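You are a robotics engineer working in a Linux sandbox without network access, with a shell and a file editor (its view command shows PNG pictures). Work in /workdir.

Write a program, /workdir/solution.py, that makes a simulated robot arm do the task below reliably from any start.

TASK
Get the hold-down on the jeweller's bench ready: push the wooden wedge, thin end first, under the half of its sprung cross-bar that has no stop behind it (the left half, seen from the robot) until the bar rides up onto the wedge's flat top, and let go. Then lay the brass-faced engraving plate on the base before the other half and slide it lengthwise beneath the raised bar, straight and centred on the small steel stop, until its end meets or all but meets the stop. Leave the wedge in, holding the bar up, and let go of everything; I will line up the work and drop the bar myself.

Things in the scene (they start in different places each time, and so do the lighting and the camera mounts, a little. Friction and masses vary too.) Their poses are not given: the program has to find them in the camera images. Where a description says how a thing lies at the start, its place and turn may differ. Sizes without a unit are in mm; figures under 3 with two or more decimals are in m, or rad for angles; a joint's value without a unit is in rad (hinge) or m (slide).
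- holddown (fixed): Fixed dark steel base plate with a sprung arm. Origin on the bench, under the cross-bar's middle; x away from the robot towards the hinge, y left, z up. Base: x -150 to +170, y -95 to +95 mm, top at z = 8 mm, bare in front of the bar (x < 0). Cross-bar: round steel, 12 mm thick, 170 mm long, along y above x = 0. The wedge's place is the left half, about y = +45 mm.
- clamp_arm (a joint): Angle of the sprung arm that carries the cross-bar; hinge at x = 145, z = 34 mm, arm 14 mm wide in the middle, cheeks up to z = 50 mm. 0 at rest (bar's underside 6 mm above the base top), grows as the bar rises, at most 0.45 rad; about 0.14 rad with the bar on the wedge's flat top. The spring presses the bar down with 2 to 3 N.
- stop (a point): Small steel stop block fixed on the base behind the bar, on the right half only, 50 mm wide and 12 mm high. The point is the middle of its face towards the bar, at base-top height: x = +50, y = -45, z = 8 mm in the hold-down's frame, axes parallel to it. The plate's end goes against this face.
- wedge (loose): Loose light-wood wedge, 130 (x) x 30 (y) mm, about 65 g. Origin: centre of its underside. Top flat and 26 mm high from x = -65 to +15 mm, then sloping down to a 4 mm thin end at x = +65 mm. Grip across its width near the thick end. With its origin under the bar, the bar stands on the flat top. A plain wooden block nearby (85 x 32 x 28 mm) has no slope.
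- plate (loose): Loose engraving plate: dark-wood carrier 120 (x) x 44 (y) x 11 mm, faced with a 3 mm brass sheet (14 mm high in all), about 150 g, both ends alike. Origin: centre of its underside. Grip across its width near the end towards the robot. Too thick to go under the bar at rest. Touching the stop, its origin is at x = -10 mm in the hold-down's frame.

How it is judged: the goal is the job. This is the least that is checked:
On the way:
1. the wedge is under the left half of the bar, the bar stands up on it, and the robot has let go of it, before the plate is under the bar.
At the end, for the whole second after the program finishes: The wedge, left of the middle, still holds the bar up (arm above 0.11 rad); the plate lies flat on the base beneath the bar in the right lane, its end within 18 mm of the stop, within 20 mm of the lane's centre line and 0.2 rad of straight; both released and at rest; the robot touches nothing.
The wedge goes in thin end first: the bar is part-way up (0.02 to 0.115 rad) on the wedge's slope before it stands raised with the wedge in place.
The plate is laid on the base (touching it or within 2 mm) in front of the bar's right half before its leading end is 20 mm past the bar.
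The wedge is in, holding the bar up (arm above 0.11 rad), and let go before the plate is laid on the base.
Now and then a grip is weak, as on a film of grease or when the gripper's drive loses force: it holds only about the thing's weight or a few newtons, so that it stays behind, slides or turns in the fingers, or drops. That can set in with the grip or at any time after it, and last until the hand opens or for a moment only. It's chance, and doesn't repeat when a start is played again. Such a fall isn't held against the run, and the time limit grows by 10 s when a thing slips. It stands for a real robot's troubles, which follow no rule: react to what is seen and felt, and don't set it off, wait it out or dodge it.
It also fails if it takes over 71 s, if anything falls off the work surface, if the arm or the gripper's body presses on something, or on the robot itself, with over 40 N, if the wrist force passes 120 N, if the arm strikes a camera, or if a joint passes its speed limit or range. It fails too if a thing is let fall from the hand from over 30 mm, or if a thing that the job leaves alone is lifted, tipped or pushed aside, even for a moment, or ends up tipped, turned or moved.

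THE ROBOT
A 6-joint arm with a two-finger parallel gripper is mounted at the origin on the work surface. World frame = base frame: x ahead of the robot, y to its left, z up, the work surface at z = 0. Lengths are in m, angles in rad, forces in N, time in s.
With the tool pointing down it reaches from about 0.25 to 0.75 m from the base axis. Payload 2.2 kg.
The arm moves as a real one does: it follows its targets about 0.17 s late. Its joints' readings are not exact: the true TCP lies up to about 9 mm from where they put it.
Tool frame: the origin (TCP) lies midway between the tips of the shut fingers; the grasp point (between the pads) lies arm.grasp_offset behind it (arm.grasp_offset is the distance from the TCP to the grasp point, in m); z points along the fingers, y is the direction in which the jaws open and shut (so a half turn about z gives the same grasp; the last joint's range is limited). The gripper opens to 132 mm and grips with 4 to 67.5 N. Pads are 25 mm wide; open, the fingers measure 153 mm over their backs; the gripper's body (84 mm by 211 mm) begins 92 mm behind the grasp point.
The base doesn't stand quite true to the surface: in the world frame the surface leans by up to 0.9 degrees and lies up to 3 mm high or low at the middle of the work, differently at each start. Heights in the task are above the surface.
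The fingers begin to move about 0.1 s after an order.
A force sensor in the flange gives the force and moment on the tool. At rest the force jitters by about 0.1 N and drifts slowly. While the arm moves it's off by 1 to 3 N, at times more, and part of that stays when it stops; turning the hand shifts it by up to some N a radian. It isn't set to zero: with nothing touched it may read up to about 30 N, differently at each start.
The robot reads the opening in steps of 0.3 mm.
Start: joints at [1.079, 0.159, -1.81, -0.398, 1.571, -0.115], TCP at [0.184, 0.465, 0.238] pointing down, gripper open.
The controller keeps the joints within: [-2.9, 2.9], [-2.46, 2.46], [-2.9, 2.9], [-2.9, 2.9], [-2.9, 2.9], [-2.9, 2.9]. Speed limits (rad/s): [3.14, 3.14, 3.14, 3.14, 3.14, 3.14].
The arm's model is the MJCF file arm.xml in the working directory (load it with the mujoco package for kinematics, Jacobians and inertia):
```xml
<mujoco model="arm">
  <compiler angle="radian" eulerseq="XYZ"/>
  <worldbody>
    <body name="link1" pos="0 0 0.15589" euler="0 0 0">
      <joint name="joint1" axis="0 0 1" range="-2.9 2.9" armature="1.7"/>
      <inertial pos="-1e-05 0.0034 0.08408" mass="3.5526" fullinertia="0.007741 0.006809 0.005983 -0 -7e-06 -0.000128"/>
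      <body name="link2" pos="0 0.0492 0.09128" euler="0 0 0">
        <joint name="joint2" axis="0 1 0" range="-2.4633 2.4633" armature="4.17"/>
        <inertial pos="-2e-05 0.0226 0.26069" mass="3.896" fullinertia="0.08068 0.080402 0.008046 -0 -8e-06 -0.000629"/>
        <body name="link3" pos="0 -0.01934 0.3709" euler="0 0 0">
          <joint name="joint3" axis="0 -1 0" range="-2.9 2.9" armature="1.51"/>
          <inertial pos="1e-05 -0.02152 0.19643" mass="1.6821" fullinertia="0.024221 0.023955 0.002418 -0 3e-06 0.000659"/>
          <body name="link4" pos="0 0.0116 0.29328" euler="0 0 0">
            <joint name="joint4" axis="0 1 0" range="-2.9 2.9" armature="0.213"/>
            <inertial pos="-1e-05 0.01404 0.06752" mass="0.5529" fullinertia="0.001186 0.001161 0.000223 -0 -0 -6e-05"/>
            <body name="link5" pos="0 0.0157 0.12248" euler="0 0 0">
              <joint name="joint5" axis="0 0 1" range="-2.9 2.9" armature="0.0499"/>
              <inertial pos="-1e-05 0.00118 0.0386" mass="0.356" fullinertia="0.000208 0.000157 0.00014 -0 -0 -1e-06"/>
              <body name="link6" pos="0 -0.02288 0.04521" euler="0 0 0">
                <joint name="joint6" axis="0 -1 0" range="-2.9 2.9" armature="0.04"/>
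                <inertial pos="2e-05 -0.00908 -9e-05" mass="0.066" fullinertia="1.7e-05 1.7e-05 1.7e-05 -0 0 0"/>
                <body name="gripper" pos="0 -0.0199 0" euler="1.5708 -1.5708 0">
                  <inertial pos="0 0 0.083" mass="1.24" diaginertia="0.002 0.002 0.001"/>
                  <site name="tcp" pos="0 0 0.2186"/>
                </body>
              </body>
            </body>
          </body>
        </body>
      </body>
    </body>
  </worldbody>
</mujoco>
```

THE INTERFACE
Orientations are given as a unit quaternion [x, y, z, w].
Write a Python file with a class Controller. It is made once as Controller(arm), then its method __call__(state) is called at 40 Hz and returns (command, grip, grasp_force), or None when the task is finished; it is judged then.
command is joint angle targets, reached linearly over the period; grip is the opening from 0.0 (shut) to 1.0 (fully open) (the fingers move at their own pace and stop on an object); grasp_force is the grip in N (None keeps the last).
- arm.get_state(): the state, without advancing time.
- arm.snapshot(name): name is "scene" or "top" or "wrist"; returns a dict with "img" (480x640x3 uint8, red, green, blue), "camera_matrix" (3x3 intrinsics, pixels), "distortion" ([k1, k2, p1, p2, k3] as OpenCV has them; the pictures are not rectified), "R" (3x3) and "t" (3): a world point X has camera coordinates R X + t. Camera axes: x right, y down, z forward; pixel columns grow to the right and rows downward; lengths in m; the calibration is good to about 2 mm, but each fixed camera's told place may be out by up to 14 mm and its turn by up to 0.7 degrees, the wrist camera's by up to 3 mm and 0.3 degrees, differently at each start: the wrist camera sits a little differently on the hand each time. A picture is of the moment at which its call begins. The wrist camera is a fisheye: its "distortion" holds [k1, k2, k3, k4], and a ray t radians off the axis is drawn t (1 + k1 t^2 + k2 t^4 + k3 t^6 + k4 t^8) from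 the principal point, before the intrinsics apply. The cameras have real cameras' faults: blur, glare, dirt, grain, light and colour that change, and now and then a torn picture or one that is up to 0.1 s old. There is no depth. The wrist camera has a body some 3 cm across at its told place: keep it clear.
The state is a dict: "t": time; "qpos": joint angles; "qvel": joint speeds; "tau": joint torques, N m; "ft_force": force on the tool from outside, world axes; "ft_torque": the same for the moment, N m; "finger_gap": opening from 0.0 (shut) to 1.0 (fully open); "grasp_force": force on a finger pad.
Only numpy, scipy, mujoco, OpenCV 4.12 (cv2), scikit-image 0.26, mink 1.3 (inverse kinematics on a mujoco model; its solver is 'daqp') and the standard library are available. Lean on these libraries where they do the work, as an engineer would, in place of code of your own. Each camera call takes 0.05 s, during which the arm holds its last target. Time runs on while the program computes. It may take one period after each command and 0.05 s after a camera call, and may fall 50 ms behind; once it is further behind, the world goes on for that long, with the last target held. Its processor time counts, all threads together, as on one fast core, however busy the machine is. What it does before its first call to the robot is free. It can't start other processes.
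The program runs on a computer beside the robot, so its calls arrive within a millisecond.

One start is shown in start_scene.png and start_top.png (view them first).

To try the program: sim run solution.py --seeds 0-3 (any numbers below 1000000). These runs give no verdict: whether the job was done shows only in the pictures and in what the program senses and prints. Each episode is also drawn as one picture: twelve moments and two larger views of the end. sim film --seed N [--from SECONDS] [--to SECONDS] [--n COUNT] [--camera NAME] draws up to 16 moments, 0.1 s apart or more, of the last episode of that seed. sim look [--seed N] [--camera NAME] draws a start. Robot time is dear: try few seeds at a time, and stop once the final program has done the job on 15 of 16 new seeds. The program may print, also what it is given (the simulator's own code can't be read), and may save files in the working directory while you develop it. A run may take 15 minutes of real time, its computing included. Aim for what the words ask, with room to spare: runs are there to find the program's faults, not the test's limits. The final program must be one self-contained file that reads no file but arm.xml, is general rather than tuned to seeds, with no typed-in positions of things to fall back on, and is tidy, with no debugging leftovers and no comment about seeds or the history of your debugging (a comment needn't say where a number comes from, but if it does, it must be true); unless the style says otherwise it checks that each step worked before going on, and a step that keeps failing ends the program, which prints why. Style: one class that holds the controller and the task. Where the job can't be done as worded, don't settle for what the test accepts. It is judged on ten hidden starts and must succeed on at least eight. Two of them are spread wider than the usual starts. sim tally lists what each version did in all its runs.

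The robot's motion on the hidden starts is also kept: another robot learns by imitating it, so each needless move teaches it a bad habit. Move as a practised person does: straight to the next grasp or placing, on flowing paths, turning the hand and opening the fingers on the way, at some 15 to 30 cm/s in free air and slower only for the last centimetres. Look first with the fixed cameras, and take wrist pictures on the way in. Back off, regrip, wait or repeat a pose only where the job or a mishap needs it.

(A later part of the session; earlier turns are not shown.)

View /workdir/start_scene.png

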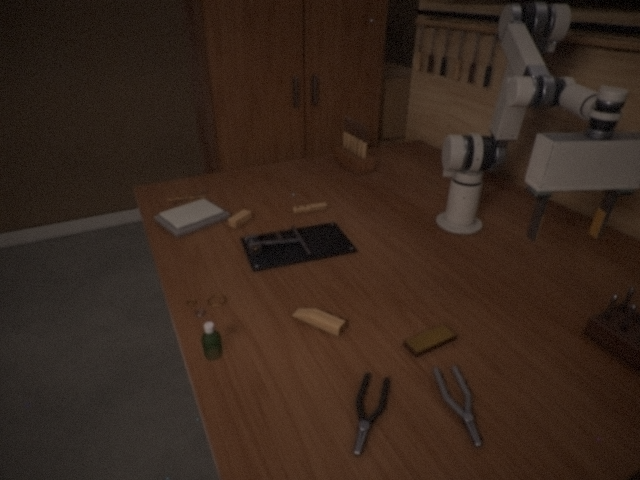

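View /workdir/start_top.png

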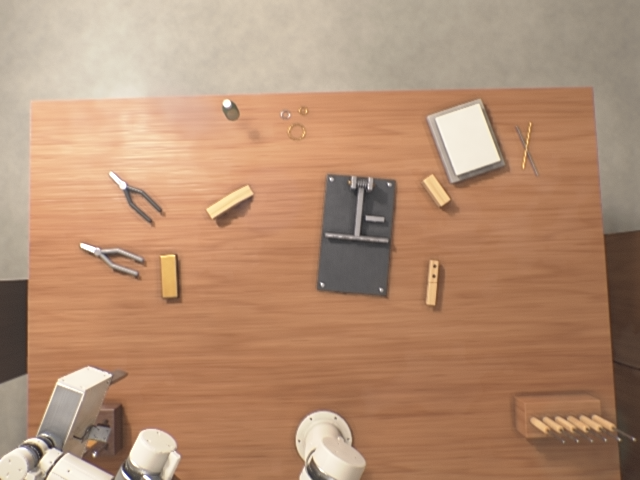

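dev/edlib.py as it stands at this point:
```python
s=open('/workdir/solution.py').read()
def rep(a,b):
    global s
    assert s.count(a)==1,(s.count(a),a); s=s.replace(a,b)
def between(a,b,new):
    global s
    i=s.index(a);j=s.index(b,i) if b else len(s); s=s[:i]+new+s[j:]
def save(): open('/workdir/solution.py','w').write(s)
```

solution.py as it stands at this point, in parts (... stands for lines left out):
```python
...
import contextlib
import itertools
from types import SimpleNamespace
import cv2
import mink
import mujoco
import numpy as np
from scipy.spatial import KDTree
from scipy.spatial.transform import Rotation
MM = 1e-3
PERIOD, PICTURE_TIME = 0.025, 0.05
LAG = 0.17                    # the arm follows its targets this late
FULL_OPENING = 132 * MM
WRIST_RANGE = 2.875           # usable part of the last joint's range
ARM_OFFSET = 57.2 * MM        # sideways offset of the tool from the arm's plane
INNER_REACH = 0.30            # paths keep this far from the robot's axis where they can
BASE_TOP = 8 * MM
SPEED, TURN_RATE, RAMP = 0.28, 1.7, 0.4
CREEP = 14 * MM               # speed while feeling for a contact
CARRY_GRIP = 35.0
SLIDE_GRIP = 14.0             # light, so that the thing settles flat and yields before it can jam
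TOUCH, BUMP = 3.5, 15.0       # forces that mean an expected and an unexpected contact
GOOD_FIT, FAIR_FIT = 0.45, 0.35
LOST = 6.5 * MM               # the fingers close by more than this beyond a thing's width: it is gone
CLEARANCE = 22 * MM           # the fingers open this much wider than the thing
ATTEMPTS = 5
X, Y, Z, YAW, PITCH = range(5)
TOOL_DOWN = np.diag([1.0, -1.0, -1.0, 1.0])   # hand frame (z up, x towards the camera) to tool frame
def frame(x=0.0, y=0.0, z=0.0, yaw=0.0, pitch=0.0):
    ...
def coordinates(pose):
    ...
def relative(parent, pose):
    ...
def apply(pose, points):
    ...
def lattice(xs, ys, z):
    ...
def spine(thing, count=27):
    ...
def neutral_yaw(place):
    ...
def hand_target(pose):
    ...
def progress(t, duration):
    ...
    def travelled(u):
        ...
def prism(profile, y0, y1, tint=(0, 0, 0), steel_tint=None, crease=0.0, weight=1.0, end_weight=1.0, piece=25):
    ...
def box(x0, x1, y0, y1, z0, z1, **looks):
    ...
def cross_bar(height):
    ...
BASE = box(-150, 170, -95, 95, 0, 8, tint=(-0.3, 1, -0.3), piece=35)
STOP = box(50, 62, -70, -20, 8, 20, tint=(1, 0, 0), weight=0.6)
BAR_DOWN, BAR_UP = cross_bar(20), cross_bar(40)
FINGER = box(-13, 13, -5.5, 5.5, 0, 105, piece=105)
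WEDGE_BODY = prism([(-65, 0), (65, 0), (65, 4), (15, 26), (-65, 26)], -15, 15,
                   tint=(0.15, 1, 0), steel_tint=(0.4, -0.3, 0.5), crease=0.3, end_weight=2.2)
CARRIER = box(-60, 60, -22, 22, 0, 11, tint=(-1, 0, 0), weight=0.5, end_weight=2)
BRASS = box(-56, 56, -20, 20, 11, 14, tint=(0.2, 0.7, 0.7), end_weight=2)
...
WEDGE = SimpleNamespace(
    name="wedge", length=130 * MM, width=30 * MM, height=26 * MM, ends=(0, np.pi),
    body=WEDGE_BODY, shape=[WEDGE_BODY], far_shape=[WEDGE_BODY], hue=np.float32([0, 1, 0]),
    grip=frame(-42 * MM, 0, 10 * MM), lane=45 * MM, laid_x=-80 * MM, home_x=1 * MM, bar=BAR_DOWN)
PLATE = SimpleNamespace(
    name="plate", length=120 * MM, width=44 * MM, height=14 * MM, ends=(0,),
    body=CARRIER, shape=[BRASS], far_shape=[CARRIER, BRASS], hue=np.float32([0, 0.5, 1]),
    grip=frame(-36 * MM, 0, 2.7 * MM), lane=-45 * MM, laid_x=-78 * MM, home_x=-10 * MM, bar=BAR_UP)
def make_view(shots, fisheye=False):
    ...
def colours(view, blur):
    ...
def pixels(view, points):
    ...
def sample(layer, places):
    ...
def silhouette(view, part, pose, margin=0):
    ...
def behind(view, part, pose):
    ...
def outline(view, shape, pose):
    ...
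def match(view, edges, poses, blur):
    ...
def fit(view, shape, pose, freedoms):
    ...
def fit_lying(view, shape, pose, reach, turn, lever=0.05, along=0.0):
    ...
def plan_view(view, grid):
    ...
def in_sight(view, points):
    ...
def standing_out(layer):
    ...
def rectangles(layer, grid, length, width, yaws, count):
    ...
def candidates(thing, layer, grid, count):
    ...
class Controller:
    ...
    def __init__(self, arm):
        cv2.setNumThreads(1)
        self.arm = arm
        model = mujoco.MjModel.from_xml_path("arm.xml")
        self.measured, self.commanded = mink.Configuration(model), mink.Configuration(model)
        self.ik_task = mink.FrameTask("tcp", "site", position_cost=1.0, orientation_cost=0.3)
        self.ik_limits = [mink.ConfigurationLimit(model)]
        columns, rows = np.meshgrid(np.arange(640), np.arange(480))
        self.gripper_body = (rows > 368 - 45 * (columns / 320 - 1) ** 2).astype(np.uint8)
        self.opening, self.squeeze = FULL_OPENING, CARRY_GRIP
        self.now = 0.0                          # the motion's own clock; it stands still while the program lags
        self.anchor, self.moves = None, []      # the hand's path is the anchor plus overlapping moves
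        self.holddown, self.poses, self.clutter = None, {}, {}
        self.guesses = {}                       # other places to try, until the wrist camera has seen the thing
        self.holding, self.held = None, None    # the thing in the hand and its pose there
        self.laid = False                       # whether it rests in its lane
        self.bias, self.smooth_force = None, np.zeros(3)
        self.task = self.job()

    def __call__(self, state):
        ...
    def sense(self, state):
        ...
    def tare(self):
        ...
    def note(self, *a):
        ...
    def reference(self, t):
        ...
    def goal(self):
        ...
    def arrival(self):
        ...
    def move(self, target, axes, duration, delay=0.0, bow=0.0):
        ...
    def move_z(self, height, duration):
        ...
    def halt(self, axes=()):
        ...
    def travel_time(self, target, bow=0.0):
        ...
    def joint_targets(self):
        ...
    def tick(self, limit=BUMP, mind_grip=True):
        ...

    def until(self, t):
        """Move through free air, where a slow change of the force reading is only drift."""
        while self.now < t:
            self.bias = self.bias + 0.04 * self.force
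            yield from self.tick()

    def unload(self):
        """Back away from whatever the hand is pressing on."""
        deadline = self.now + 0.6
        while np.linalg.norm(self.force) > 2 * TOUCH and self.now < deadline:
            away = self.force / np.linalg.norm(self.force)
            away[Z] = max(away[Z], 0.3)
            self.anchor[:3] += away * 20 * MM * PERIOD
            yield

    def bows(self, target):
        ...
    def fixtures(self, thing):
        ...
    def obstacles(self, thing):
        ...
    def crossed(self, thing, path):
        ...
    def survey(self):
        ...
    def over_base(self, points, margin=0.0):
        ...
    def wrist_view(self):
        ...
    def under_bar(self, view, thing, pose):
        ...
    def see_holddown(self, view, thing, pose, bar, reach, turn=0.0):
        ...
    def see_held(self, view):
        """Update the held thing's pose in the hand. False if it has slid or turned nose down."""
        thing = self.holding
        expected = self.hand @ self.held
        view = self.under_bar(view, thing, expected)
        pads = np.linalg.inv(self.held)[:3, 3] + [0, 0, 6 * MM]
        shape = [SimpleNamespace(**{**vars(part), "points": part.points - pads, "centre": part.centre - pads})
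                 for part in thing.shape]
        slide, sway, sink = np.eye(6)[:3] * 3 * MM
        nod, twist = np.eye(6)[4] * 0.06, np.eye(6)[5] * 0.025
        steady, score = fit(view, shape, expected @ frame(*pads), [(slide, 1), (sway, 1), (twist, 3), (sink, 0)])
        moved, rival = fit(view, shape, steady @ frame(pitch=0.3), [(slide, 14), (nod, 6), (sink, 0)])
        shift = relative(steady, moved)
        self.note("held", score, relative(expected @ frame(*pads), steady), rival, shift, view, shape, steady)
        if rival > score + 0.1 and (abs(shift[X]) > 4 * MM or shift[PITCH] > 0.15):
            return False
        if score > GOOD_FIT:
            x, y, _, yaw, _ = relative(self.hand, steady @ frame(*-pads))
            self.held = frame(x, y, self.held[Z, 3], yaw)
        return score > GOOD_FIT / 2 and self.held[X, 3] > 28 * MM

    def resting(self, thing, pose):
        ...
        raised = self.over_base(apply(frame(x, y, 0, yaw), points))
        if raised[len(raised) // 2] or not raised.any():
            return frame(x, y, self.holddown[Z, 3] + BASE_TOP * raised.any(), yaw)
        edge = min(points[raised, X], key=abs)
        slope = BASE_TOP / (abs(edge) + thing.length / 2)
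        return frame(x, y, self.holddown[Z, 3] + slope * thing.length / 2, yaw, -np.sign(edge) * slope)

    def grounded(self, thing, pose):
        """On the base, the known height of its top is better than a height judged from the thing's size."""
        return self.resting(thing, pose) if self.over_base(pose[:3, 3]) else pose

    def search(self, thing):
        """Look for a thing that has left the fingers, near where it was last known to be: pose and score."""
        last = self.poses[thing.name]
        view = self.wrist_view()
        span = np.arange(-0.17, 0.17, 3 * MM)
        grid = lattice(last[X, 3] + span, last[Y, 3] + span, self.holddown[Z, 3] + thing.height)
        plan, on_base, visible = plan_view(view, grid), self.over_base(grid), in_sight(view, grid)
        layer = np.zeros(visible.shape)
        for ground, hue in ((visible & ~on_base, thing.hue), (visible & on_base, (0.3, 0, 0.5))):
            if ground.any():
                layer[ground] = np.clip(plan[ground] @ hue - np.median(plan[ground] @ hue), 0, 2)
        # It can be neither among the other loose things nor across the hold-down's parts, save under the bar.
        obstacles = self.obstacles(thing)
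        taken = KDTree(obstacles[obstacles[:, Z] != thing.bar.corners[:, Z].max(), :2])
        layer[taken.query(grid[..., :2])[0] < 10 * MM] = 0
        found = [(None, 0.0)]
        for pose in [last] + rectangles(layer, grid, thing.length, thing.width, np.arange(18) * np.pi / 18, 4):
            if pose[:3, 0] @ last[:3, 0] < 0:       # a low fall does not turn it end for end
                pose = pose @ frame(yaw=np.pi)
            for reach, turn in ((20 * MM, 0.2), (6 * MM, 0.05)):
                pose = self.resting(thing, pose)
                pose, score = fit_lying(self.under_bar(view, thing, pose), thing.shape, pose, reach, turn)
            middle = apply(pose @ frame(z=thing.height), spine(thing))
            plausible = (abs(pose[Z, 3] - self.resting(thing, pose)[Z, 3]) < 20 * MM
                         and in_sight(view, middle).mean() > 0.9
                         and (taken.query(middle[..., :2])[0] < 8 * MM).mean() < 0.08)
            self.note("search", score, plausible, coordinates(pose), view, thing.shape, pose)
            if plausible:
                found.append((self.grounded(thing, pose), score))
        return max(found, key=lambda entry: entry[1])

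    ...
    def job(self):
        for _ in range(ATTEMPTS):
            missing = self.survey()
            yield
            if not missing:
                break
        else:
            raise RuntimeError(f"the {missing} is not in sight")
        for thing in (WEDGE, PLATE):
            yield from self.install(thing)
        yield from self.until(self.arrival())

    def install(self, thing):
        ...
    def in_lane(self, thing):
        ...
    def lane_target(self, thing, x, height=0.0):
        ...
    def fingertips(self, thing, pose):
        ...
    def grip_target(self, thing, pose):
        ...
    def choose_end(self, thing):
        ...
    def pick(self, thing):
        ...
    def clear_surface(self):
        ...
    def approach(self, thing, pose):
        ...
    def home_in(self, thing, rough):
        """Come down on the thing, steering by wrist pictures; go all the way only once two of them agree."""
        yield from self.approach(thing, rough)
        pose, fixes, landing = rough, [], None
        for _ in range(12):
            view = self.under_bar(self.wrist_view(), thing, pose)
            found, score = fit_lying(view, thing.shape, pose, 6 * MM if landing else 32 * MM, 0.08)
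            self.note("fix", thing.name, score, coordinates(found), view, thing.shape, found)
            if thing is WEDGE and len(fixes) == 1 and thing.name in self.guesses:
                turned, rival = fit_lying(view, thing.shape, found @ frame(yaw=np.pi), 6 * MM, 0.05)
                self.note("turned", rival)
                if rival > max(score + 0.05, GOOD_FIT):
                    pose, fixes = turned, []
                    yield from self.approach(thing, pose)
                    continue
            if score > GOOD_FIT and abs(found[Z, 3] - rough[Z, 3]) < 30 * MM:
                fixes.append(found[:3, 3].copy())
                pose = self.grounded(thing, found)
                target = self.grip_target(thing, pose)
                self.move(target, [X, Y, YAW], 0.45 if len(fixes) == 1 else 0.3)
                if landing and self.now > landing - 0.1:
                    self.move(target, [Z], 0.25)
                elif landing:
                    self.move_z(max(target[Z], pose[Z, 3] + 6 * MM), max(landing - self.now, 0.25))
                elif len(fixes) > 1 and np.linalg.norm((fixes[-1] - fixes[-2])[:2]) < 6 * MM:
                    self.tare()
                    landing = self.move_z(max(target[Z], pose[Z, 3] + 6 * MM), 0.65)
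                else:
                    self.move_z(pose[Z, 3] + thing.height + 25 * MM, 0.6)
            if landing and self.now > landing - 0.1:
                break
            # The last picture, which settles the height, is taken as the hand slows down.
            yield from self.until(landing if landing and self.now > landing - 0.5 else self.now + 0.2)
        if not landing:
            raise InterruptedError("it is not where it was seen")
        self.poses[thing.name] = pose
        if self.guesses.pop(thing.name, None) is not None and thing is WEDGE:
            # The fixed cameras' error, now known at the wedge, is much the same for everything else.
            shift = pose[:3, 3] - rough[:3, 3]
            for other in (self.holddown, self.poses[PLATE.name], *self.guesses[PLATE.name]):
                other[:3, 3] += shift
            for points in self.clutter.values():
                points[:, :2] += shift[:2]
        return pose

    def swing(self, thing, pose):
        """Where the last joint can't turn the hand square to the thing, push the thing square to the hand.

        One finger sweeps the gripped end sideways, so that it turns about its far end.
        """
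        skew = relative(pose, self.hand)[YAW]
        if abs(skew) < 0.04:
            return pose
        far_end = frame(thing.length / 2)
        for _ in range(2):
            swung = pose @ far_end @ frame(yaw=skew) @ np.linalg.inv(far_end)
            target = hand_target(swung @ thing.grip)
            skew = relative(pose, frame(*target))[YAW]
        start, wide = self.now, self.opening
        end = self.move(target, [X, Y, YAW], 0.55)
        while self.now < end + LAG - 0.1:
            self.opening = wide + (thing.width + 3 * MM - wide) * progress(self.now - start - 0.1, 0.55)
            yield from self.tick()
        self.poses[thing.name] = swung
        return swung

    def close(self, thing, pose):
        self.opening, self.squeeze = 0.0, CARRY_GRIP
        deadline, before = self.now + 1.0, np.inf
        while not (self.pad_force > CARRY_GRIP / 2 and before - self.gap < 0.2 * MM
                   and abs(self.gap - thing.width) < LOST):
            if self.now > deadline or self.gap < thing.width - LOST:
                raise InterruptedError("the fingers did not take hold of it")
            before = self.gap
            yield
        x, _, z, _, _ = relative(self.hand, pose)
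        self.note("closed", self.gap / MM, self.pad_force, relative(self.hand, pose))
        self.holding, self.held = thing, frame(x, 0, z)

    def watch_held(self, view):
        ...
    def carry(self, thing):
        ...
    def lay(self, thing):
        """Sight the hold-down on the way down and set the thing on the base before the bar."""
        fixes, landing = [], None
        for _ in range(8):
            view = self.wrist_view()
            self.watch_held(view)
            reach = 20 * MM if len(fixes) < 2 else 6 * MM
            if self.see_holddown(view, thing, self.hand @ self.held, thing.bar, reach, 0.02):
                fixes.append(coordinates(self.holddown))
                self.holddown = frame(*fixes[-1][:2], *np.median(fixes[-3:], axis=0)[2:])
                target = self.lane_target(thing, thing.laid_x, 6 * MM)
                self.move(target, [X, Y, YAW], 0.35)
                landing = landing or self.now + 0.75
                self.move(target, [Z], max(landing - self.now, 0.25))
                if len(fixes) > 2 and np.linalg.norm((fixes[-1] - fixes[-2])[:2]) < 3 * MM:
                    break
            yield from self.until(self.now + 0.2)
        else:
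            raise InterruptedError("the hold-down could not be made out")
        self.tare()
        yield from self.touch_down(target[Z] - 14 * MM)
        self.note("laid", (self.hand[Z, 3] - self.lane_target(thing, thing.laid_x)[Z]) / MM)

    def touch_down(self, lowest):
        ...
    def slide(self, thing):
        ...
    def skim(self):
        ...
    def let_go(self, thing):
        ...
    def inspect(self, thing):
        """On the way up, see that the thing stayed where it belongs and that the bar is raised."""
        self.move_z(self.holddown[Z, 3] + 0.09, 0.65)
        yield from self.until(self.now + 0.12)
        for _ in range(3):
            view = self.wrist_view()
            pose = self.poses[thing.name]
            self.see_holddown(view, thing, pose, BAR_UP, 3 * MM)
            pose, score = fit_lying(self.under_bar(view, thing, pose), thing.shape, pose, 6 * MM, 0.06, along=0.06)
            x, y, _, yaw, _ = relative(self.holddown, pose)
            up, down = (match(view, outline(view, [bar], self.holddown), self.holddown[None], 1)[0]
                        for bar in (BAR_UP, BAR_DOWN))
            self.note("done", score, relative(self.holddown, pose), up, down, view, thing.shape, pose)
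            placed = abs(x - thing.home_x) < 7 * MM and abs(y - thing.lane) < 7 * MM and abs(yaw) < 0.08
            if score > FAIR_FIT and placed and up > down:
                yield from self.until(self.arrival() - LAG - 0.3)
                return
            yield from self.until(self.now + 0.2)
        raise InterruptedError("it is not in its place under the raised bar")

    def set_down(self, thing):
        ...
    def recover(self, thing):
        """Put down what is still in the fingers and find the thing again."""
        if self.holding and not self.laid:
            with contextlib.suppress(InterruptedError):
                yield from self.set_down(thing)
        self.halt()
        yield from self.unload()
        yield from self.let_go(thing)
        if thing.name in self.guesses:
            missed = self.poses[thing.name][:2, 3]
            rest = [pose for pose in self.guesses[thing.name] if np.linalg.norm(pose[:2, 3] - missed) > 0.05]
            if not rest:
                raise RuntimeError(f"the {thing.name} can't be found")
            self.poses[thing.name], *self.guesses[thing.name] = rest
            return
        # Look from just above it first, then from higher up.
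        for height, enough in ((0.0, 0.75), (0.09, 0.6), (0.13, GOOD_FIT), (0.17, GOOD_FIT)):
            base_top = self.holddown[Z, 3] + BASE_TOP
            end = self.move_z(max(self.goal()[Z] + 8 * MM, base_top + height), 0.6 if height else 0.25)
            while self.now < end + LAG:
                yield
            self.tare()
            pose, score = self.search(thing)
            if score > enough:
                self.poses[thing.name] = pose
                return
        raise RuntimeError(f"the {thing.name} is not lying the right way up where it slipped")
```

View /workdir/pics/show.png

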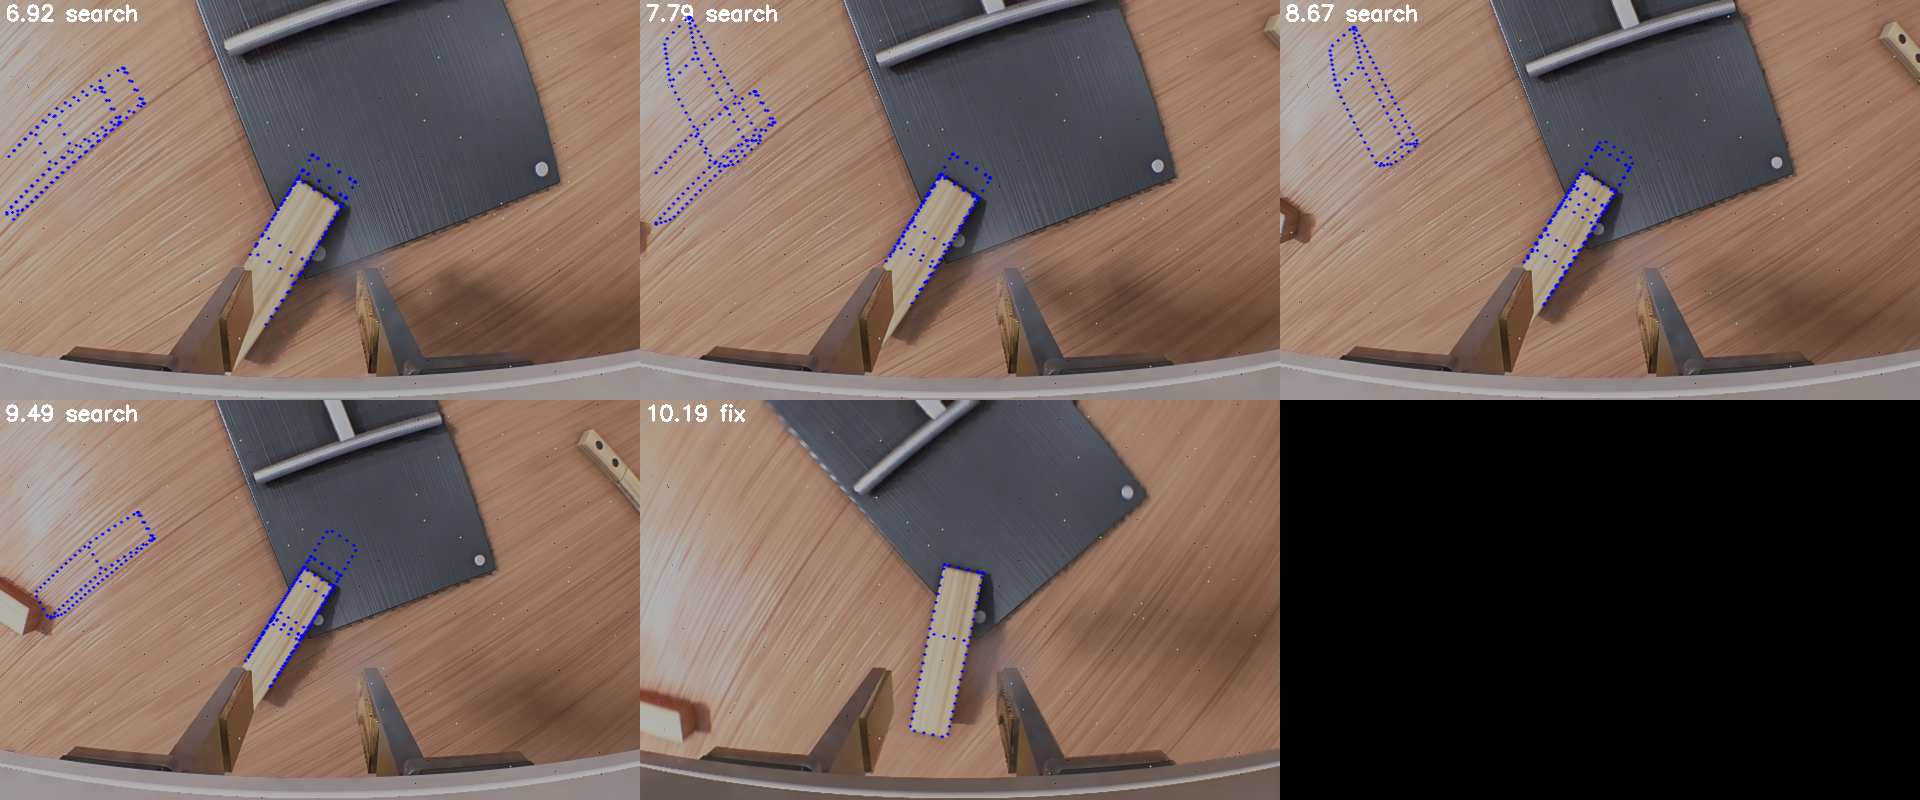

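```bash
cd /workdir; cat > dev/ed.py <<'E'
from edlib import *
rep("in_sight(view, middle).mean() > 0.9","in_sight(view, middle).mean() > 0.55")
between("    def grounded(self","    def search(",'''    def grounded(self, thing, pose):
        """A fitted pose, given the lean that its place implies.

        Against the dark base the wedge looks too large, hence too high: there the base's height is used.
        """
        place = coordinates(self.resting(thing, pose))
        if thing is PLATE or not self.over_base(pose[:3, 3]):
            place[Z] = pose[Z, 3]
        return frame(*place)

''')
rep('''            x, y, _, yaw, _ = relative(self.hand, steady @ frame(*-pads))
''','''            self.held_fixes.append(relative(self.hand, steady @ frame(*-pads)))
            x, y, _, yaw, _ = np.median(self.held_fixes[-3:], axis=0)
''')
rep('''        self.holding, self.held = thing, frame(x, 0, z)
''','''        self.holding, self.held = thing, frame(x, 0, z)
        self.held_fixes = [coordinates(self.held)]
''')
rep("        self.laid = False ","        self.held_fixes = []\n        self.laid = False ")
rep('''                pose = self.grounded(thing, found)
                target = self.grip_target(thing, pose)
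                self.move(target, [X, Y, YAW], 0.45''','''                if untouched and thing is WEDGE:
                    self.shift_scene(found[:3, 3] - pose[:3, 3])
                pose = self.poses[thing.name] = found if untouched else self.grounded(thing, found)
                target = self.grip_target(thing, pose)
                self.move(target, [X, Y, YAW, PITCH], 0.45''')
rep("        pose, fixes, landing = rough, [], None\n","        pose, fixes, landing, untouched = rough, [], None, thing.name in self.guesses\n")
rep("len(fixes) == 1 and thing.name in self.guesses:","len(fixes) == 1 and untouched:")
between("        self.poses[thing.name] = pose\n        if self.guesses.pop","    def swing(",'''        self.guesses.pop(thing.name, None)
        return pose

    def shift_scene(self, shift):
        """The fixed cameras' error, once known at the wedge, is much the same for everything else."""
        for pose in (self.holddown, self.poses[PLATE.name], *self.guesses[WEDGE.name], *self.guesses[PLATE.name]):
            pose[:3, 3] += shift
        for points in self.clutter.values():
            points[:, :2] += shift[:2]

''')
rep('''    def unload(self):''','''    def wait(self, t):
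        while self.now < t:
            yield

    def unload(self):''')
rep('''0.09, 0.65)
        yield from self.until(self.now + 0.12)''','''0.09, 0.65)
        yield from self.wait(self.now + 0.15)''')
rep("self.until(self.arrival() - LAG - 0.3)","self.wait(self.arrival() - LAG - 0.3)")
rep('''            yield from self.until(self.now + 0.2)
        raise InterruptedError("it is not in its''','''            yield from self.wait(self.now + 0.2)
        raise InterruptedError("it is not in its''')
rep("yield from self.until(self.arrival())\n\n    def install","yield from self.wait(self.arrival())\n\n    def install")
rep('''            end = self.move_z(max(self.goal()[Z] + 8 * MM, base_top + height), 0.6 if height else 0.25)
            while self.now < end + LAG:
                yield
''','''            self.move_z(max(self.goal()[Z] + 8 * MM, base_top + height), 0.6 if height else 0.25)
            if height:
                self.move(coordinates(self.poses[thing.name] @ thing.grip), [X, Y], 0.5, 0.35)
            yield from self.wait(self.arrival())
''')
save()
E
python dev/ed.py; sed -n '/^class Controller/,$p' solution.py
```

```text
class Controller:
    """The job is a generator that yields once per control period.

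    A step that goes wrong raises InterruptedError and the thing is found and taken again;
    RuntimeError ends the program.
    """

    def __init__(self, arm):
        cv2.setNumThreads(1)
        self.arm = arm
        model = mujoco.MjModel.from_xml_path("arm.xml")
        self.measured, self.commanded = mink.Configuration(model), mink.Configuration(model)
        self.ik_task = mink.FrameTask("tcp", "site", position_cost=1.0, orientation_cost=0.3)
        self.ik_limits = [mink.ConfigurationLimit(model)]
        columns, rows = np.meshgrid(np.arange(640), np.arange(480))
        self.gripper_body = (rows > 368 - 45 * (columns / 320 - 1) ** 2).astype(np.uint8)
        self.opening, self.squeeze = FULL_OPENING, CARRY_GRIP
        self.now = 0.0                          # the motion's own clock; it stands still while the program lags
        self.anchor, self.moves = None, []      # the hand's path is the anchor plus overlapping moves
        self.holddown, self.poses, self.clutter = None, {}, {}
        self.guesses = {}                       # other places to try, until the wrist camera has seen the thing
        self.holding, self.held = None, None    # the thing in the hand and its pose there
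        self.held_fixes = []
        self.laid = False                       # whether it rests in its lane
        self.bias, self.smooth_force = None, np.zeros(3)
        self.task = self.job()

    def __call__(self, state):
        self.now, self.pictures = self.now + PERIOD, 0
        self.sense(state)
        try:
            next(self.task)
        except StopIteration:
            return None
        except RuntimeError as reason:
            print(f"Stopped: {reason}.")
            return None
        return self.joint_targets(), self.opening / FULL_OPENING, self.squeeze

    def sense(self, state):
        self.measured.update(np.array(state["qpos"]))
        self.hand = self.measured.get_transform_frame_to_world("tcp", "site").as_matrix() @ TOOL_DOWN
        self.gap, self.pad_force = state["finger_gap"] * FULL_OPENING, state["grasp_force"]
        reading = np.array(state["ft_force"])
        if self.anchor is None:
            self.anchor, self.bias = coordinates(self.hand), reading
            self.commanded.update(np.array(state["qpos"]))
        self.force = reading - self.bias
        self.smooth_force = 0.85 * self.smooth_force + 0.15 * self.force

    def tare(self):
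        self.bias, self.force = self.bias + self.smooth_force, self.force - self.smooth_force
        self.smooth_force = np.zeros(3)

    def note(self, *a):
        pass

    # Moving

    def reference(self, t):
        place = self.anchor.copy()
        for step, bow, start, duration in self.moves:
            share = progress(t - start, duration)
            place += step * share + bow * 4 * share * (1 - share)
        return place

    def goal(self):
        return self.anchor + sum(step for step, *_ in self.moves)

    def arrival(self):
        return max([start + duration for *_, start, duration in self.moves], default=-np.inf) + LAG

    def move(self, target, axes, duration, delay=0.0, bow=0.0):
        """Blend in a move that takes these axes to the target. Returns the time at which it ends."""
        step = np.zeros(5)
        step[axes] = (target - self.goal())[axes]
        self.moves.append((step, bow, self.now + delay, duration))
        return self.now + delay + duration

    def move_z(self, height, duration):
        return self.move(np.full(5, height), [Z], duration)

    def halt(self, axes=()):
        """Drop all moves; on the given axes go back to where the hand is now, to unload a contact."""
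        self.anchor, self.moves = self.reference(self.now), []
        self.anchor[list(axes)] = coordinates(self.hand)[list(axes)]

    def travel_time(self, target, bow=0.0):
        step = target - self.goal()
        distance = np.hypot(np.linalg.norm(step[:3]), 2.3 * np.linalg.norm(bow))
        twist = step[YAW] - neutral_yaw(target) + neutral_yaw(self.goal())
        return RAMP + max(distance / SPEED, max(abs(step[YAW]), abs(twist)) / TURN_RATE, 0.1)

    def joint_targets(self):
        target = self.reference(self.now + PERIOD)
        neutral = neutral_yaw(target)
        target[YAW] = np.clip(target[YAW], neutral - WRIST_RANGE, neutral + WRIST_RANGE)
        self.ik_task.set_target(mink.SE3.from_matrix(frame(*target) @ TOOL_DOWN))
        for _ in range(2):
            speed = mink.solve_ik(self.commanded, [self.ik_task], PERIOD, "daqp", damping=1e-8, limits=self.ik_limits)
            self.commanded.integrate_inplace(speed, PERIOD)
        return self.commanded.q

    def tick(self, limit=BUMP, mind_grip=True):
        """Let one period pass, minding the grip and the force on the hand."""
        yield
        if self.holding and self.gap < self.holding.width - LOST:
            raise InterruptedError("it fell from the fingers")
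        if self.holding and mind_grip and self.pad_force < 0.4 * SLIDE_GRIP:
            raise InterruptedError("the grip has gone slack")
        if np.linalg.norm(self.force) > limit:
            self.halt([X, Y, Z])
            raise InterruptedError("the hand bumped into something")

    def until(self, t):
        """Move through free air, where a slow change of the force reading is only drift."""
        while self.now < t:
            self.bias = self.bias + 0.04 * self.force
            yield from self.tick()

    def wait(self, t):
        while self.now < t:
            yield

    def unload(self):
        """Back away from whatever the hand is pressing on."""
        deadline = self.now + 0.6
        while np.linalg.norm(self.force) > 2 * TOUCH and self.now < deadline:
            away = self.force / np.linalg.norm(self.force)
            away[Z] = max(away[Z], 0.3)
            self.anchor[:3] += away * 20 * MM * PERIOD
            yield

    def bows(self, target):
        """Gently curved ways to the target, straightest first, that keep clear of the robot itself."""
        start = self.goal()
        step = target - start
        sideways = np.array([-step[Y], step[X], 0, 0, 0])
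        share = np.linspace(0, 1, 25)[:, None]
        ways = []
        for bend in (0, 0.08, -0.08, 0.16, -0.16, 0.24, -0.24):
            path = start + step * share + bend * sideways * 4 * share * (1 - share)
            radius = np.hypot(path[:, X], path[:, Y])
            if radius.min() > min(INNER_REACH, radius[0], radius[-1]) - 10 * MM:
                ways.append((bend * sideways, path))
        return ways or [(0 * sideways, start + step * share)]

    def fixtures(self, thing):
        """Points on the tops of the hold-down's parts and of the wedge once in, heights from the bench."""
        parts = [lattice([0], np.linspace(-0.085, 0.085, 18), thing.bar.corners[:, Z].max()),
                 lattice(np.linspace(0, 0.12, 13), [0], 48 * MM),
                 lattice([0.056], np.linspace(-0.07, -0.02, 6), 20 * MM),
                 lattice([0.13, 0.145, 0.16], [-0.025, 0, 0.025], 55 * MM)]
        if thing is PLATE:
            parts.append(lattice(np.linspace(-0.065, 0.065, 14), WEDGE.lane + np.array([-0.01, 0.01]), 34 * MM))
        level = self.holddown.copy()
        level[Z, 3] = 0
        return np.vstack([apply(level, part.reshape(-1, 3)) for part in parts])

    def obstacles(self, thing):
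        loose = [self.clutter["others"]] + [self.clutter[PLATE.name]] * (thing is WEDGE)
        return np.vstack([self.fixtures(thing), *loose])

    def crossed(self, thing, path):
        """For each hand pose of a path, the height of what the held thing is above."""
        along = spine(thing, 9)[..., X] + self.held[X, 3]
        places = path[:, None, :2] + along * np.c_[np.cos(path[:, YAW]), np.sin(path[:, YAW])][:, None]
        obstacles = self.obstacles(thing)
        heights = np.zeros(len(path))
        for height in np.unique(obstacles[:, Z]):
            distance, _ = KDTree(obstacles[obstacles[:, Z] == height, :2]).query(places)
            heights[distance.min(1) < thing.width / 2 + 8 * MM] = height
        return heights

    # Seeing

    def survey(self):
        """Find the hold-down, the wedge and the plate with the fixed cameras."""
        top, scene = (make_view([self.arm.snapshot(name) for _ in range(2)]) for name in ("top", "scene"))
        grid = lattice(np.arange(0.12, 0.88, 4 * MM), np.arange(-0.62, 0.62, 4 * MM), 15 * MM)
        plan = plan_view(top, grid)
        bright, green, _ = cv2.split(plan)
        rough, = rectangles(green - bright, grid, 0.32, 0.19, np.arange(-0.9, 0.91, 0.06), 1)
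        self.holddown, score = fit_lying(top, [BASE], rough @ frame(-10 * MM), 12 * MM, 0.06, lever=0.15)
        if score < GOOD_FIT:
            return "hold-down"
        # The base is large and plain to see, so it serves to bring the two cameras into line.
        scene.pose = scene.pose @ fit_lying(scene, [BASE], self.holddown, 60 * MM, 0)[0] @ np.linalg.inv(self.holddown)
        off_base = ~self.over_base(grid, 8 * MM)
        points = grid[::2, ::2] + [0, 0, 13 * MM]
        solid = cv2.erode((standing_out(green) * off_base > 0.6).astype(np.uint8), np.ones((3, 3)))[::2, ::2] > 0
        for thing in (WEDGE, PLATE):
            found = []
            for rough in candidates(thing, standing_out(plan @ thing.hue) * off_base, grid, 8):
                pose, from_above = fit_lying(top, thing.far_shape, rough, 12 * MM, 0.12)
                found.append(((from_above + fit_lying(scene, thing.far_shape, pose, 9 * MM, 0)[1]) / 2, pose))
            found.sort(key=lambda entry: -entry[0])
            self.note("survey", thing.name, np.array([s for s, _ in found[:4]]), coordinates(found[0][1]))
            if found[0][0] < FAIR_FIT:
                return thing.name
            best, *self.guesses[thing.name] = [pose for _, pose in found]
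            local = abs(apply(np.linalg.inv(best), grid))
            own = (local[..., X] < thing.length / 2 + 8 * MM) & (local[..., Y] < thing.width / 2 + 8 * MM)
            self.poses[thing.name], self.clutter[thing.name] = best, points[own[::2, ::2]]
            off_base, solid = off_base & ~own, solid & ~own[::2, ::2]
        self.clutter["others"] = points[solid]
        return None

    def over_base(self, points, margin=0.0):
        local = apply(np.linalg.inv(self.holddown), points)[..., :2]
        return ((local > BASE.corners.min(0)[:2] - margin) & (local < BASE.corners.max(0)[:2] + margin)).all(-1)

    def wrist_view(self):
        self.sense(self.arm.get_state())
        view = make_view([self.arm.snapshot("wrist")], fisheye=True)
        view.hidden, view.steel = self.gripper_body, silhouette(view, BASE, self.holddown)
        for side in (-1, 1):
            view = behind(view, FINGER, self.hand @ frame(y=side * (self.gap / 2 + 5.5 * MM)))
        self.now += PICTURE_TIME * (self.pictures == 0)
        self.pictures += 1
        return view

    def under_bar(self, view, thing, pose):
        """The view of a thing, less the strip that the bar hides once the thing reaches it."""
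        x, y, z, *_ = relative(self.holddown, pose)
        if -thing.length / 2 < x < 0.07 and abs(y) < 0.09 and z < 24 * MM:
            return behind(view, BAR_UP, self.holddown)
        return view

    def see_holddown(self, view, thing, pose, bar, reach, turn=0.0):
        """Refine the hold-down's pose from a wrist view in which the thing lies before it."""
        shape = [BASE, STOP, bar]
        found, score = fit_lying(behind(view, thing.body, pose), shape, self.holddown, reach, turn, lever=0.12)
        self.note("base", score, coordinates(found), view, shape, found)
        if score > FAIR_FIT:
            self.holddown = found
        return score > FAIR_FIT

    def see_held(self, view):
        """Update the held thing's pose in the hand. False if it has slid or turned nose down."""
        thing = self.holding
        expected = self.hand @ self.held
        view = self.under_bar(view, thing, expected)
        pads = np.linalg.inv(self.held)[:3, 3] + [0, 0, 6 * MM]
        shape = [SimpleNamespace(**{**vars(part), "points": part.points - pads, "centre": part.centre - pads})
                 for part in thing.shape]
        slide, sway, sink = np.eye(6)[:3] * 3 * MM
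        nod, twist = np.eye(6)[4] * 0.06, np.eye(6)[5] * 0.025
        steady, score = fit(view, shape, expected @ frame(*pads), [(slide, 1), (sway, 1), (twist, 3), (sink, 0)])
        moved, rival = fit(view, shape, steady @ frame(pitch=0.3), [(slide, 14), (nod, 6), (sink, 0)])
        shift = relative(steady, moved)
        self.note("held", score, relative(expected @ frame(*pads), steady), rival, shift, view, shape, steady)
        if rival > score + 0.1 and (abs(shift[X]) > 4 * MM or shift[PITCH] > 0.15):
            return False
        if score > GOOD_FIT:
            self.held_fixes.append(relative(self.hand, steady @ frame(*-pads)))
            x, y, _, yaw, _ = np.median(self.held_fixes[-3:], axis=0)
            self.held = frame(x, y, self.held[Z, 3], yaw)
        return score > GOOD_FIT / 2 and self.held[X, 3] > 28 * MM

    def resting(self, thing, pose):
        """The pose that a thing takes at this place: level, or with one end up on the base's edge."""
        x, y, _, yaw, _ = coordinates(pose)
        points = spine(thing)[:, 0]
        raised = self.over_base(apply(frame(x, y, 0, yaw), points))
        if raised[len(raised) // 2] or not raised.any():
            return frame(x, y, self.holddown[Z, 3] + BASE_TOP * raised.any(), yaw)
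        edge = min(points[raised, X], key=abs)
        slope = BASE_TOP / (abs(edge) + thing.length / 2)
        return frame(x, y, self.holddown[Z, 3] + slope * thing.length / 2, yaw, -np.sign(edge) * slope)

    def grounded(self, thing, pose):
        """A fitted pose, given the lean that its place implies.

        Against the dark base the wedge looks too large, hence too high: there the base's height is used.
        """
        place = coordinates(self.resting(thing, pose))
        if thing is PLATE or not self.over_base(pose[:3, 3]):
            place[Z] = pose[Z, 3]
        return frame(*place)

    def search(self, thing):
        """Look for a thing that has left the fingers, near where it was last known to be: pose and score."""
        last = self.poses[thing.name]
        view = self.wrist_view()
        span = np.arange(-0.17, 0.17, 3 * MM)
        grid = lattice(last[X, 3] + span, last[Y, 3] + span, self.holddown[Z, 3] + thing.height)
        plan, on_base, visible = plan_view(view, grid), self.over_base(grid), in_sight(view, grid)
        layer = np.zeros(visible.shape)
        for ground, hue in ((visible & ~on_base, thing.hue), (visible & on_base, (0.3, 0, 0.5))):
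            if ground.any():
                layer[ground] = np.clip(plan[ground] @ hue - np.median(plan[ground] @ hue), 0, 2)
        # It can be neither among the other loose things nor across the hold-down's parts, save under the bar.
< truncated lines 294-378 >
...) < 0.15 and z > -45 * MM:
            # The fingers are still astride it.
            self.move(self.grip_target(thing, pose), [X, Y, Z, YAW, PITCH], 0.3 + 12 * np.hypot(x, z))
        else:
            pose = yield from self.home_in(thing, pose)
        while self.now < self.arrival() - 0.05:
            yield
            if self.force[Z] > 2 * TOUCH:
                self.note("tips touched", (self.hand[Z, 3] - pose[Z, 3]) / MM)
                self.halt([Z])
                if self.hand[Z, 3] > pose[Z, 3] + thing.height - 3 * MM:
                    raise InterruptedError("a finger came down on something")
                yield from self.clear_surface()
        pose = yield from self.swing(thing, pose)
        yield from self.close(thing, pose)

    def clear_surface(self):
        """Lift the fingertips just off what they touch. The joints stick, so go by the measured height."""
        touching, deadline = self.hand[Z, 3], self.now + 1.0
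        while (self.force[Z] > TOUCH or self.hand[Z, 3] < touching + 0.7 * MM) and self.now < deadline:
            self.anchor[Z] += 10 * MM * PERIOD
            yield
        self.halt([Z])
        self.anchor[Z] += MM

    def approach(self, thing, pose):
        """Travel to above the grip, setting the fingers on the way, until the thing is well in view."""
        target = hand_target(pose @ thing.grip)
        target[Z] = pose[Z, 3] + 0.085
        if self.goal()[Z] < target[Z] - 0.03:
            yield from self.until(self.move_z(target[Z], 0.6) - 0.2)
        bow, _ = self.bows(target)[0]
        duration = self.travel_time(target, bow)
        end = self.move(target, [X, Y, YAW, PITCH], duration, bow=bow)
        self.move(target, [Z], duration)
        yield from self.until(self.now + 0.25)
        self.opening = thing.width + CLEARANCE + 0.03 * abs(relative(frame(*target), pose)[YAW])
        yield from self.until(end - 0.2)

    def home_in(self, thing, rough):
        """Come down on the thing, steering by wrist pictures; go all the way only once two of them agree."""
        yield from self.approach(thing, rough)
        pose, fixes, landing, untouched = rough, [], None, thing.name in self.guesses
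        for _ in range(12):
            view = self.under_bar(self.wrist_view(), thing, pose)
            found, score = fit_lying(view, thing.shape, pose, 6 * MM if landing else 32 * MM, 0.08)
            self.note("fix", thing.name, score, coordinates(found), view, thing.shape, found)
            if thing is WEDGE and len(fixes) == 1 and untouched:
                turned, rival = fit_lying(view, thing.shape, found @ frame(yaw=np.pi), 6 * MM, 0.05)
                self.note("turned", rival)
                if rival > max(score + 0.05, GOOD_FIT):
                    pose, fixes = turned, []
                    yield from self.approach(thing, pose)
                    continue
            if score > GOOD_FIT and abs(found[Z, 3] - rough[Z, 3]) < 30 * MM:
                fixes.append(found[:3, 3].copy())
                if untouched and thing is WEDGE:
                    self.shift_scene(found[:3, 3] - pose[:3, 3])
                pose = self.poses[thing.name] = found if untouched else self.grounded(thing, found)
                target = self.grip_target(thing, pose)
                self.move(target, [X, Y, YAW, PITCH], 0.45 if len(fixes) == 1 else 0.3)
                if landing and self.now > landing - 0.1:
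                    self.move(target, [Z], 0.25)
                elif landing:
                    self.move_z(max(target[Z], pose[Z, 3] + 6 * MM), max(landing - self.now, 0.25))
                elif len(fixes) > 1 and np.linalg.norm((fixes[-1] - fixes[-2])[:2]) < 6 * MM:
                    self.tare()
                    landing = self.move_z(max(target[Z], pose[Z, 3] + 6 * MM), 0.65)
                else:
                    self.move_z(pose[Z, 3] + thing.height + 25 * MM, 0.6)
            if landing and self.now > landing - 0.1:
                break
            # The last picture, which settles the height, is taken as the hand slows down.
            yield from self.until(landing if landing and self.now > landing - 0.5 else self.now + 0.2)
        if not landing:
            raise InterruptedError("it is not where it was seen")
        self.guesses.pop(thing.name, None)
        return pose

    def shift_scene(self, shift):
        """The fixed cameras' error, once known at the wedge, is much the same for everything else."""
        for pose in (self.holddown, self.poses[PLATE.name], *self.guesses[WEDGE.name], *self.guesses[PLATE.name]):
            pose[:3, 3] += shift
        for points in self.clutter.values():
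            points[:, :2] += shift[:2]

    def swing(self, thing, pose):
        """Where the last joint can't turn the hand square to the thing, push the thing square to the hand.

        One finger sweeps the gripped end sideways, so that it turns about its far end.
        """
        skew = relative(pose, self.hand)[YAW]
        if abs(skew) < 0.04:
            return pose
        far_end = frame(thing.length / 2)
        for _ in range(2):
            swung = pose @ far_end @ frame(yaw=skew) @ np.linalg.inv(far_end)
            target = hand_target(swung @ thing.grip)
            skew = relative(pose, frame(*target))[YAW]
        start, wide = self.now, self.opening
        end = self.move(target, [X, Y, YAW], 0.55)
        while self.now < end + LAG - 0.1:
            self.opening = wide + (thing.width + 3 * MM - wide) * progress(self.now - start - 0.1, 0.55)
            yield from self.tick()
        self.poses[thing.name] = swung
        return swung

    def close(self, thing, pose):
        self.opening, self.squeeze = 0.0, CARRY_GRIP
        deadline, before = self.now + 1.0, np.inf
        while not (self.pad_force > CARRY_GRIP / 2 and before - self.gap < 0.2 * MM
                   and abs(self.gap - thing.width) < LOST):
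            if self.now > deadline or self.gap < thing.width - LOST:
                raise InterruptedError("the fingers did not take hold of it")
            before = self.gap
            yield
        x, _, z, _, _ = relative(self.hand, pose)
        self.note("closed", self.gap / MM, self.pad_force, relative(self.hand, pose))
        self.holding, self.held = thing, frame(x, 0, z)
        self.held_fixes = [coordinates(self.held)]

    def watch_held(self, view):
        if not (self.see_held(view) or self.see_held(self.wrist_view())):
            raise InterruptedError("it slipped in the fingers")

    def carry(self, thing):
        """Lift and carry it to its lane, low, and rather round other things than over them."""
        target = self.lane_target(thing, thing.laid_x)
        ways = [(bow, self.crossed(thing, path)) for bow, path in self.bows(target)]
        bow, heights = min(ways, key=lambda way: (way[1] > 0).mean() + 4 * np.linalg.norm(way[0]))
        bench = max(self.poses[thing.name][Z, 3], self.holddown[Z, 3])
        self.note("carry", bow[:2], heights.max(), (heights > 0).mean())
        self.move_z(bench + max(heights.max() + 16 * MM, 44 * MM) - self.held[Z, 3], 0.6)
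        end = self.move(target, [X, Y, YAW, PITCH], self.travel_time(target, bow), 0.35, bow)
        yield from self.until(self.now + 0.5)
        while self.now < end - 0.4:
            self.watch_held(self.wrist_view())
            yield from self.until(min(self.now + 0.45, end - 0.2))
        yield from self.until(end - 0.2)

    def lay(self, thing):
        """Sight the hold-down on the way down and set the thing on the base before the bar."""
        fixes, landing = [], None
        for _ in range(8):
            view = self.wrist_view()
            self.watch_held(view)
            reach = 20 * MM if len(fixes) < 2 else 6 * MM
            if self.see_holddown(view, thing, self.hand @ self.held, thing.bar, reach, 0.02):
                fixes.append(coordinates(self.holddown))
                self.holddown = frame(*fixes[-1][:2], *np.median(fixes[-3:], axis=0)[2:])
                target = self.lane_target(thing, thing.laid_x, 6 * MM)
                self.move(target, [X, Y, YAW], 0.35)
                landing = landing or self.now + 0.75
                self.move(target, [Z], max(landing - self.now, 0.25))
                if len(fixes) > 2 and np.linalg.norm((fixes[-1] - fixes[-2])[:2]) < 3 * MM:
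                    break
            yield from self.until(self.now + 0.2)
        else:
            raise InterruptedError("the hold-down could not be made out")
        self.tare()
        yield from self.touch_down(target[Z] - 14 * MM)
        self.note("laid", (self.hand[Z, 3] - self.lane_target(thing, thing.laid_x)[Z]) / MM)

    def touch_down(self, lowest):
        """Finish the descent at a creep, the grip eased, and stop where the thing first bears on the base."""
        self.squeeze = SLIDE_GRIP
        while self.force[Z] < TOUCH or self.hand[Z, 3] > lowest + 22 * MM:
            if self.now > self.arrival() - LAG - 0.15:
                self.anchor[Z] -= CREEP * PERIOD
            if self.hand[Z, 3] < lowest:
                raise InterruptedError("nothing was felt beneath it")
            yield from self.tick(2 * BUMP)
        self.halt([Z])
        self.anchor[Z] += 0.4 * MM
        for _ in range(4):
            yield from self.skim()
        if self.force[Z] > BUMP:
            yield from self.clear_surface()

    def slide(self, thing):
        """Push it home along its lane, bearing only lightly on the base."""
        self.squeeze = SLIDE_GRIP
        ahead = self.holddown[:3, 0]
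        short = 4 * MM if thing is PLATE else 0
        target = self.lane_target(thing, thing.home_x - short)
        duration = RAMP + np.linalg.norm((target - self.goal())[:2]) / 0.08 + 0.1
        end = self.move(target, [X, Y, YAW], duration)
        for moment, bar in ((end - duration / 2, None), (end - 0.1, BAR_UP)):
            while self.now < moment:
                yield from self.skim()
            view = self.wrist_view()
            self.watch_held(view)
            if bar and thing is PLATE:
                self.see_holddown(view, thing, self.hand @ self.held, bar, 3 * MM)
            self.move(self.lane_target(thing, thing.home_x - short), [X, Y, YAW], 0.3)
        if thing is WEDGE:
            while self.now < self.arrival() - 0.1:
                yield from self.skim()
            return
        drag = self.smooth_force @ ahead
        while self.force @ ahead > drag - TOUCH:
            if relative(self.holddown, self.hand @ self.held)[X] > thing.home_x + 5 * MM:
                break
            self.anchor[:3] += ahead * CREEP * PERIOD
            yield from self.skim()
        self.note("stop", relative(self.holddown, self.hand @ self.held), self.force)
        self.halt([X, Y])

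    def skim(self):
        self.anchor[Z] += np.clip(0.4 * MM * (self.force[Z] - 1.5), -1 * MM, 6 * MM) * PERIOD
        yield from self.tick(2 * BUMP)

    def let_go(self, thing):
        if self.holding:
            self.poses[thing.name] = frame(*coordinates(self.hand @ self.held)[:4])
        self.holding, self.opening = None, thing.width + CLEARANCE
        deadline = self.now + 0.5
        while self.gap < thing.width + 4 * MM and self.now < deadline:
            yield

    def inspect(self, thing):
        """On the way up, see that the thing stayed where it belongs and that the bar is raised."""
        self.move_z(self.holddown[Z, 3] + 0.09, 0.65)
        yield from self.wait(self.now + 0.15)
        for _ in range(3):
            view = self.wrist_view()
            pose = self.poses[thing.name]
            self.see_holddown(view, thing, pose, BAR_UP, 3 * MM)
            pose, score = fit_lying(self.under_bar(view, thing, pose), thing.shape, pose, 6 * MM, 0.06, along=0.06)
            x, y, _, yaw, _ = relative(self.holddown, pose)
            up, down = (match(view, outline(view, [bar], self.holddown), self.holddown[None], 1)[0]
                        for bar in (BAR_UP, BAR_DOWN))
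            self.note("done", score, relative(self.holddown, pose), up, down, view, thing.shape, pose)
            placed = abs(x - thing.home_x) < 7 * MM and abs(y - thing.lane) < 7 * MM and abs(yaw) < 0.08
            if score > FAIR_FIT and placed and up > down:
                yield from self.wait(self.arrival() - LAG - 0.3)
                return
            yield from self.wait(self.now + 0.2)
        raise InterruptedError("it is not in its place under the raised bar")

    def set_down(self, thing):
        """Put the held thing down at the first place on its way where it can lie flat."""
        while self.now < self.arrival():
            place = self.reference(self.now)
            on_base = self.over_base(apply(frame(*place) @ self.held, thing.body.corners))
            if not self.crossed(thing, place[None]).any() and on_base.all() == on_base.any():
                break
            yield from self.tick(mind_grip=False)
        self.halt()
        pose, start = frame(*self.goal()) @ self.held, self.poses[thing.name]
        near_start = np.linalg.norm((pose - start)[:2, 3]) < 0.1 and not self.over_base(pose[:3, 3])
        height = (start if near_start else self.resting(thing, pose))[Z, 3] - self.held[Z, 3] + 3 * MM
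        if self.goal()[Z] > height:
            self.move_z(height, 0.3 + 12 * (self.goal()[Z] - height))
        while self.now < self.arrival() - 0.1:
            yield from self.tick(mind_grip=False)

    def recover(self, thing):
        """Put down what is still in the fingers and find the thing again."""
        if self.holding and not self.laid:
            with contextlib.suppress(InterruptedError):
                yield from self.set_down(thing)
        self.halt()
        yield from self.unload()
        yield from self.let_go(thing)
        if thing.name in self.guesses:
            missed = self.poses[thing.name][:2, 3]
            rest = [pose for pose in self.guesses[thing.name] if np.linalg.norm(pose[:2, 3] - missed) > 0.05]
            if not rest:
                raise RuntimeError(f"the {thing.name} can't be found")
            self.poses[thing.name], *self.guesses[thing.name] = rest
            return
        # Look from just above it first, then from higher up.
        for height, enough in ((0.0, 0.75), (0.09, 0.6), (0.13, GOOD_FIT), (0.17, GOOD_FIT)):
            base_top = self.holddown[Z, 3] + BASE_TOP
            self.move_z(max(self.goal()[Z] + 8 * MM, base_top + height), 0.6 if height else 0.25)
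            if height:
                self.move(coordinates(self.poses[thing.name] @ thing.grip), [X, Y], 0.5, 0.35)
            yield from self.wait(self.arrival())
            self.tare()
            pose, score = self.search(thing)
            if score > enough:
                self.poses[thing.name] = pose
                return
        raise RuntimeError(f"the {thing.name} is not lying the right way up where it slipped")
```

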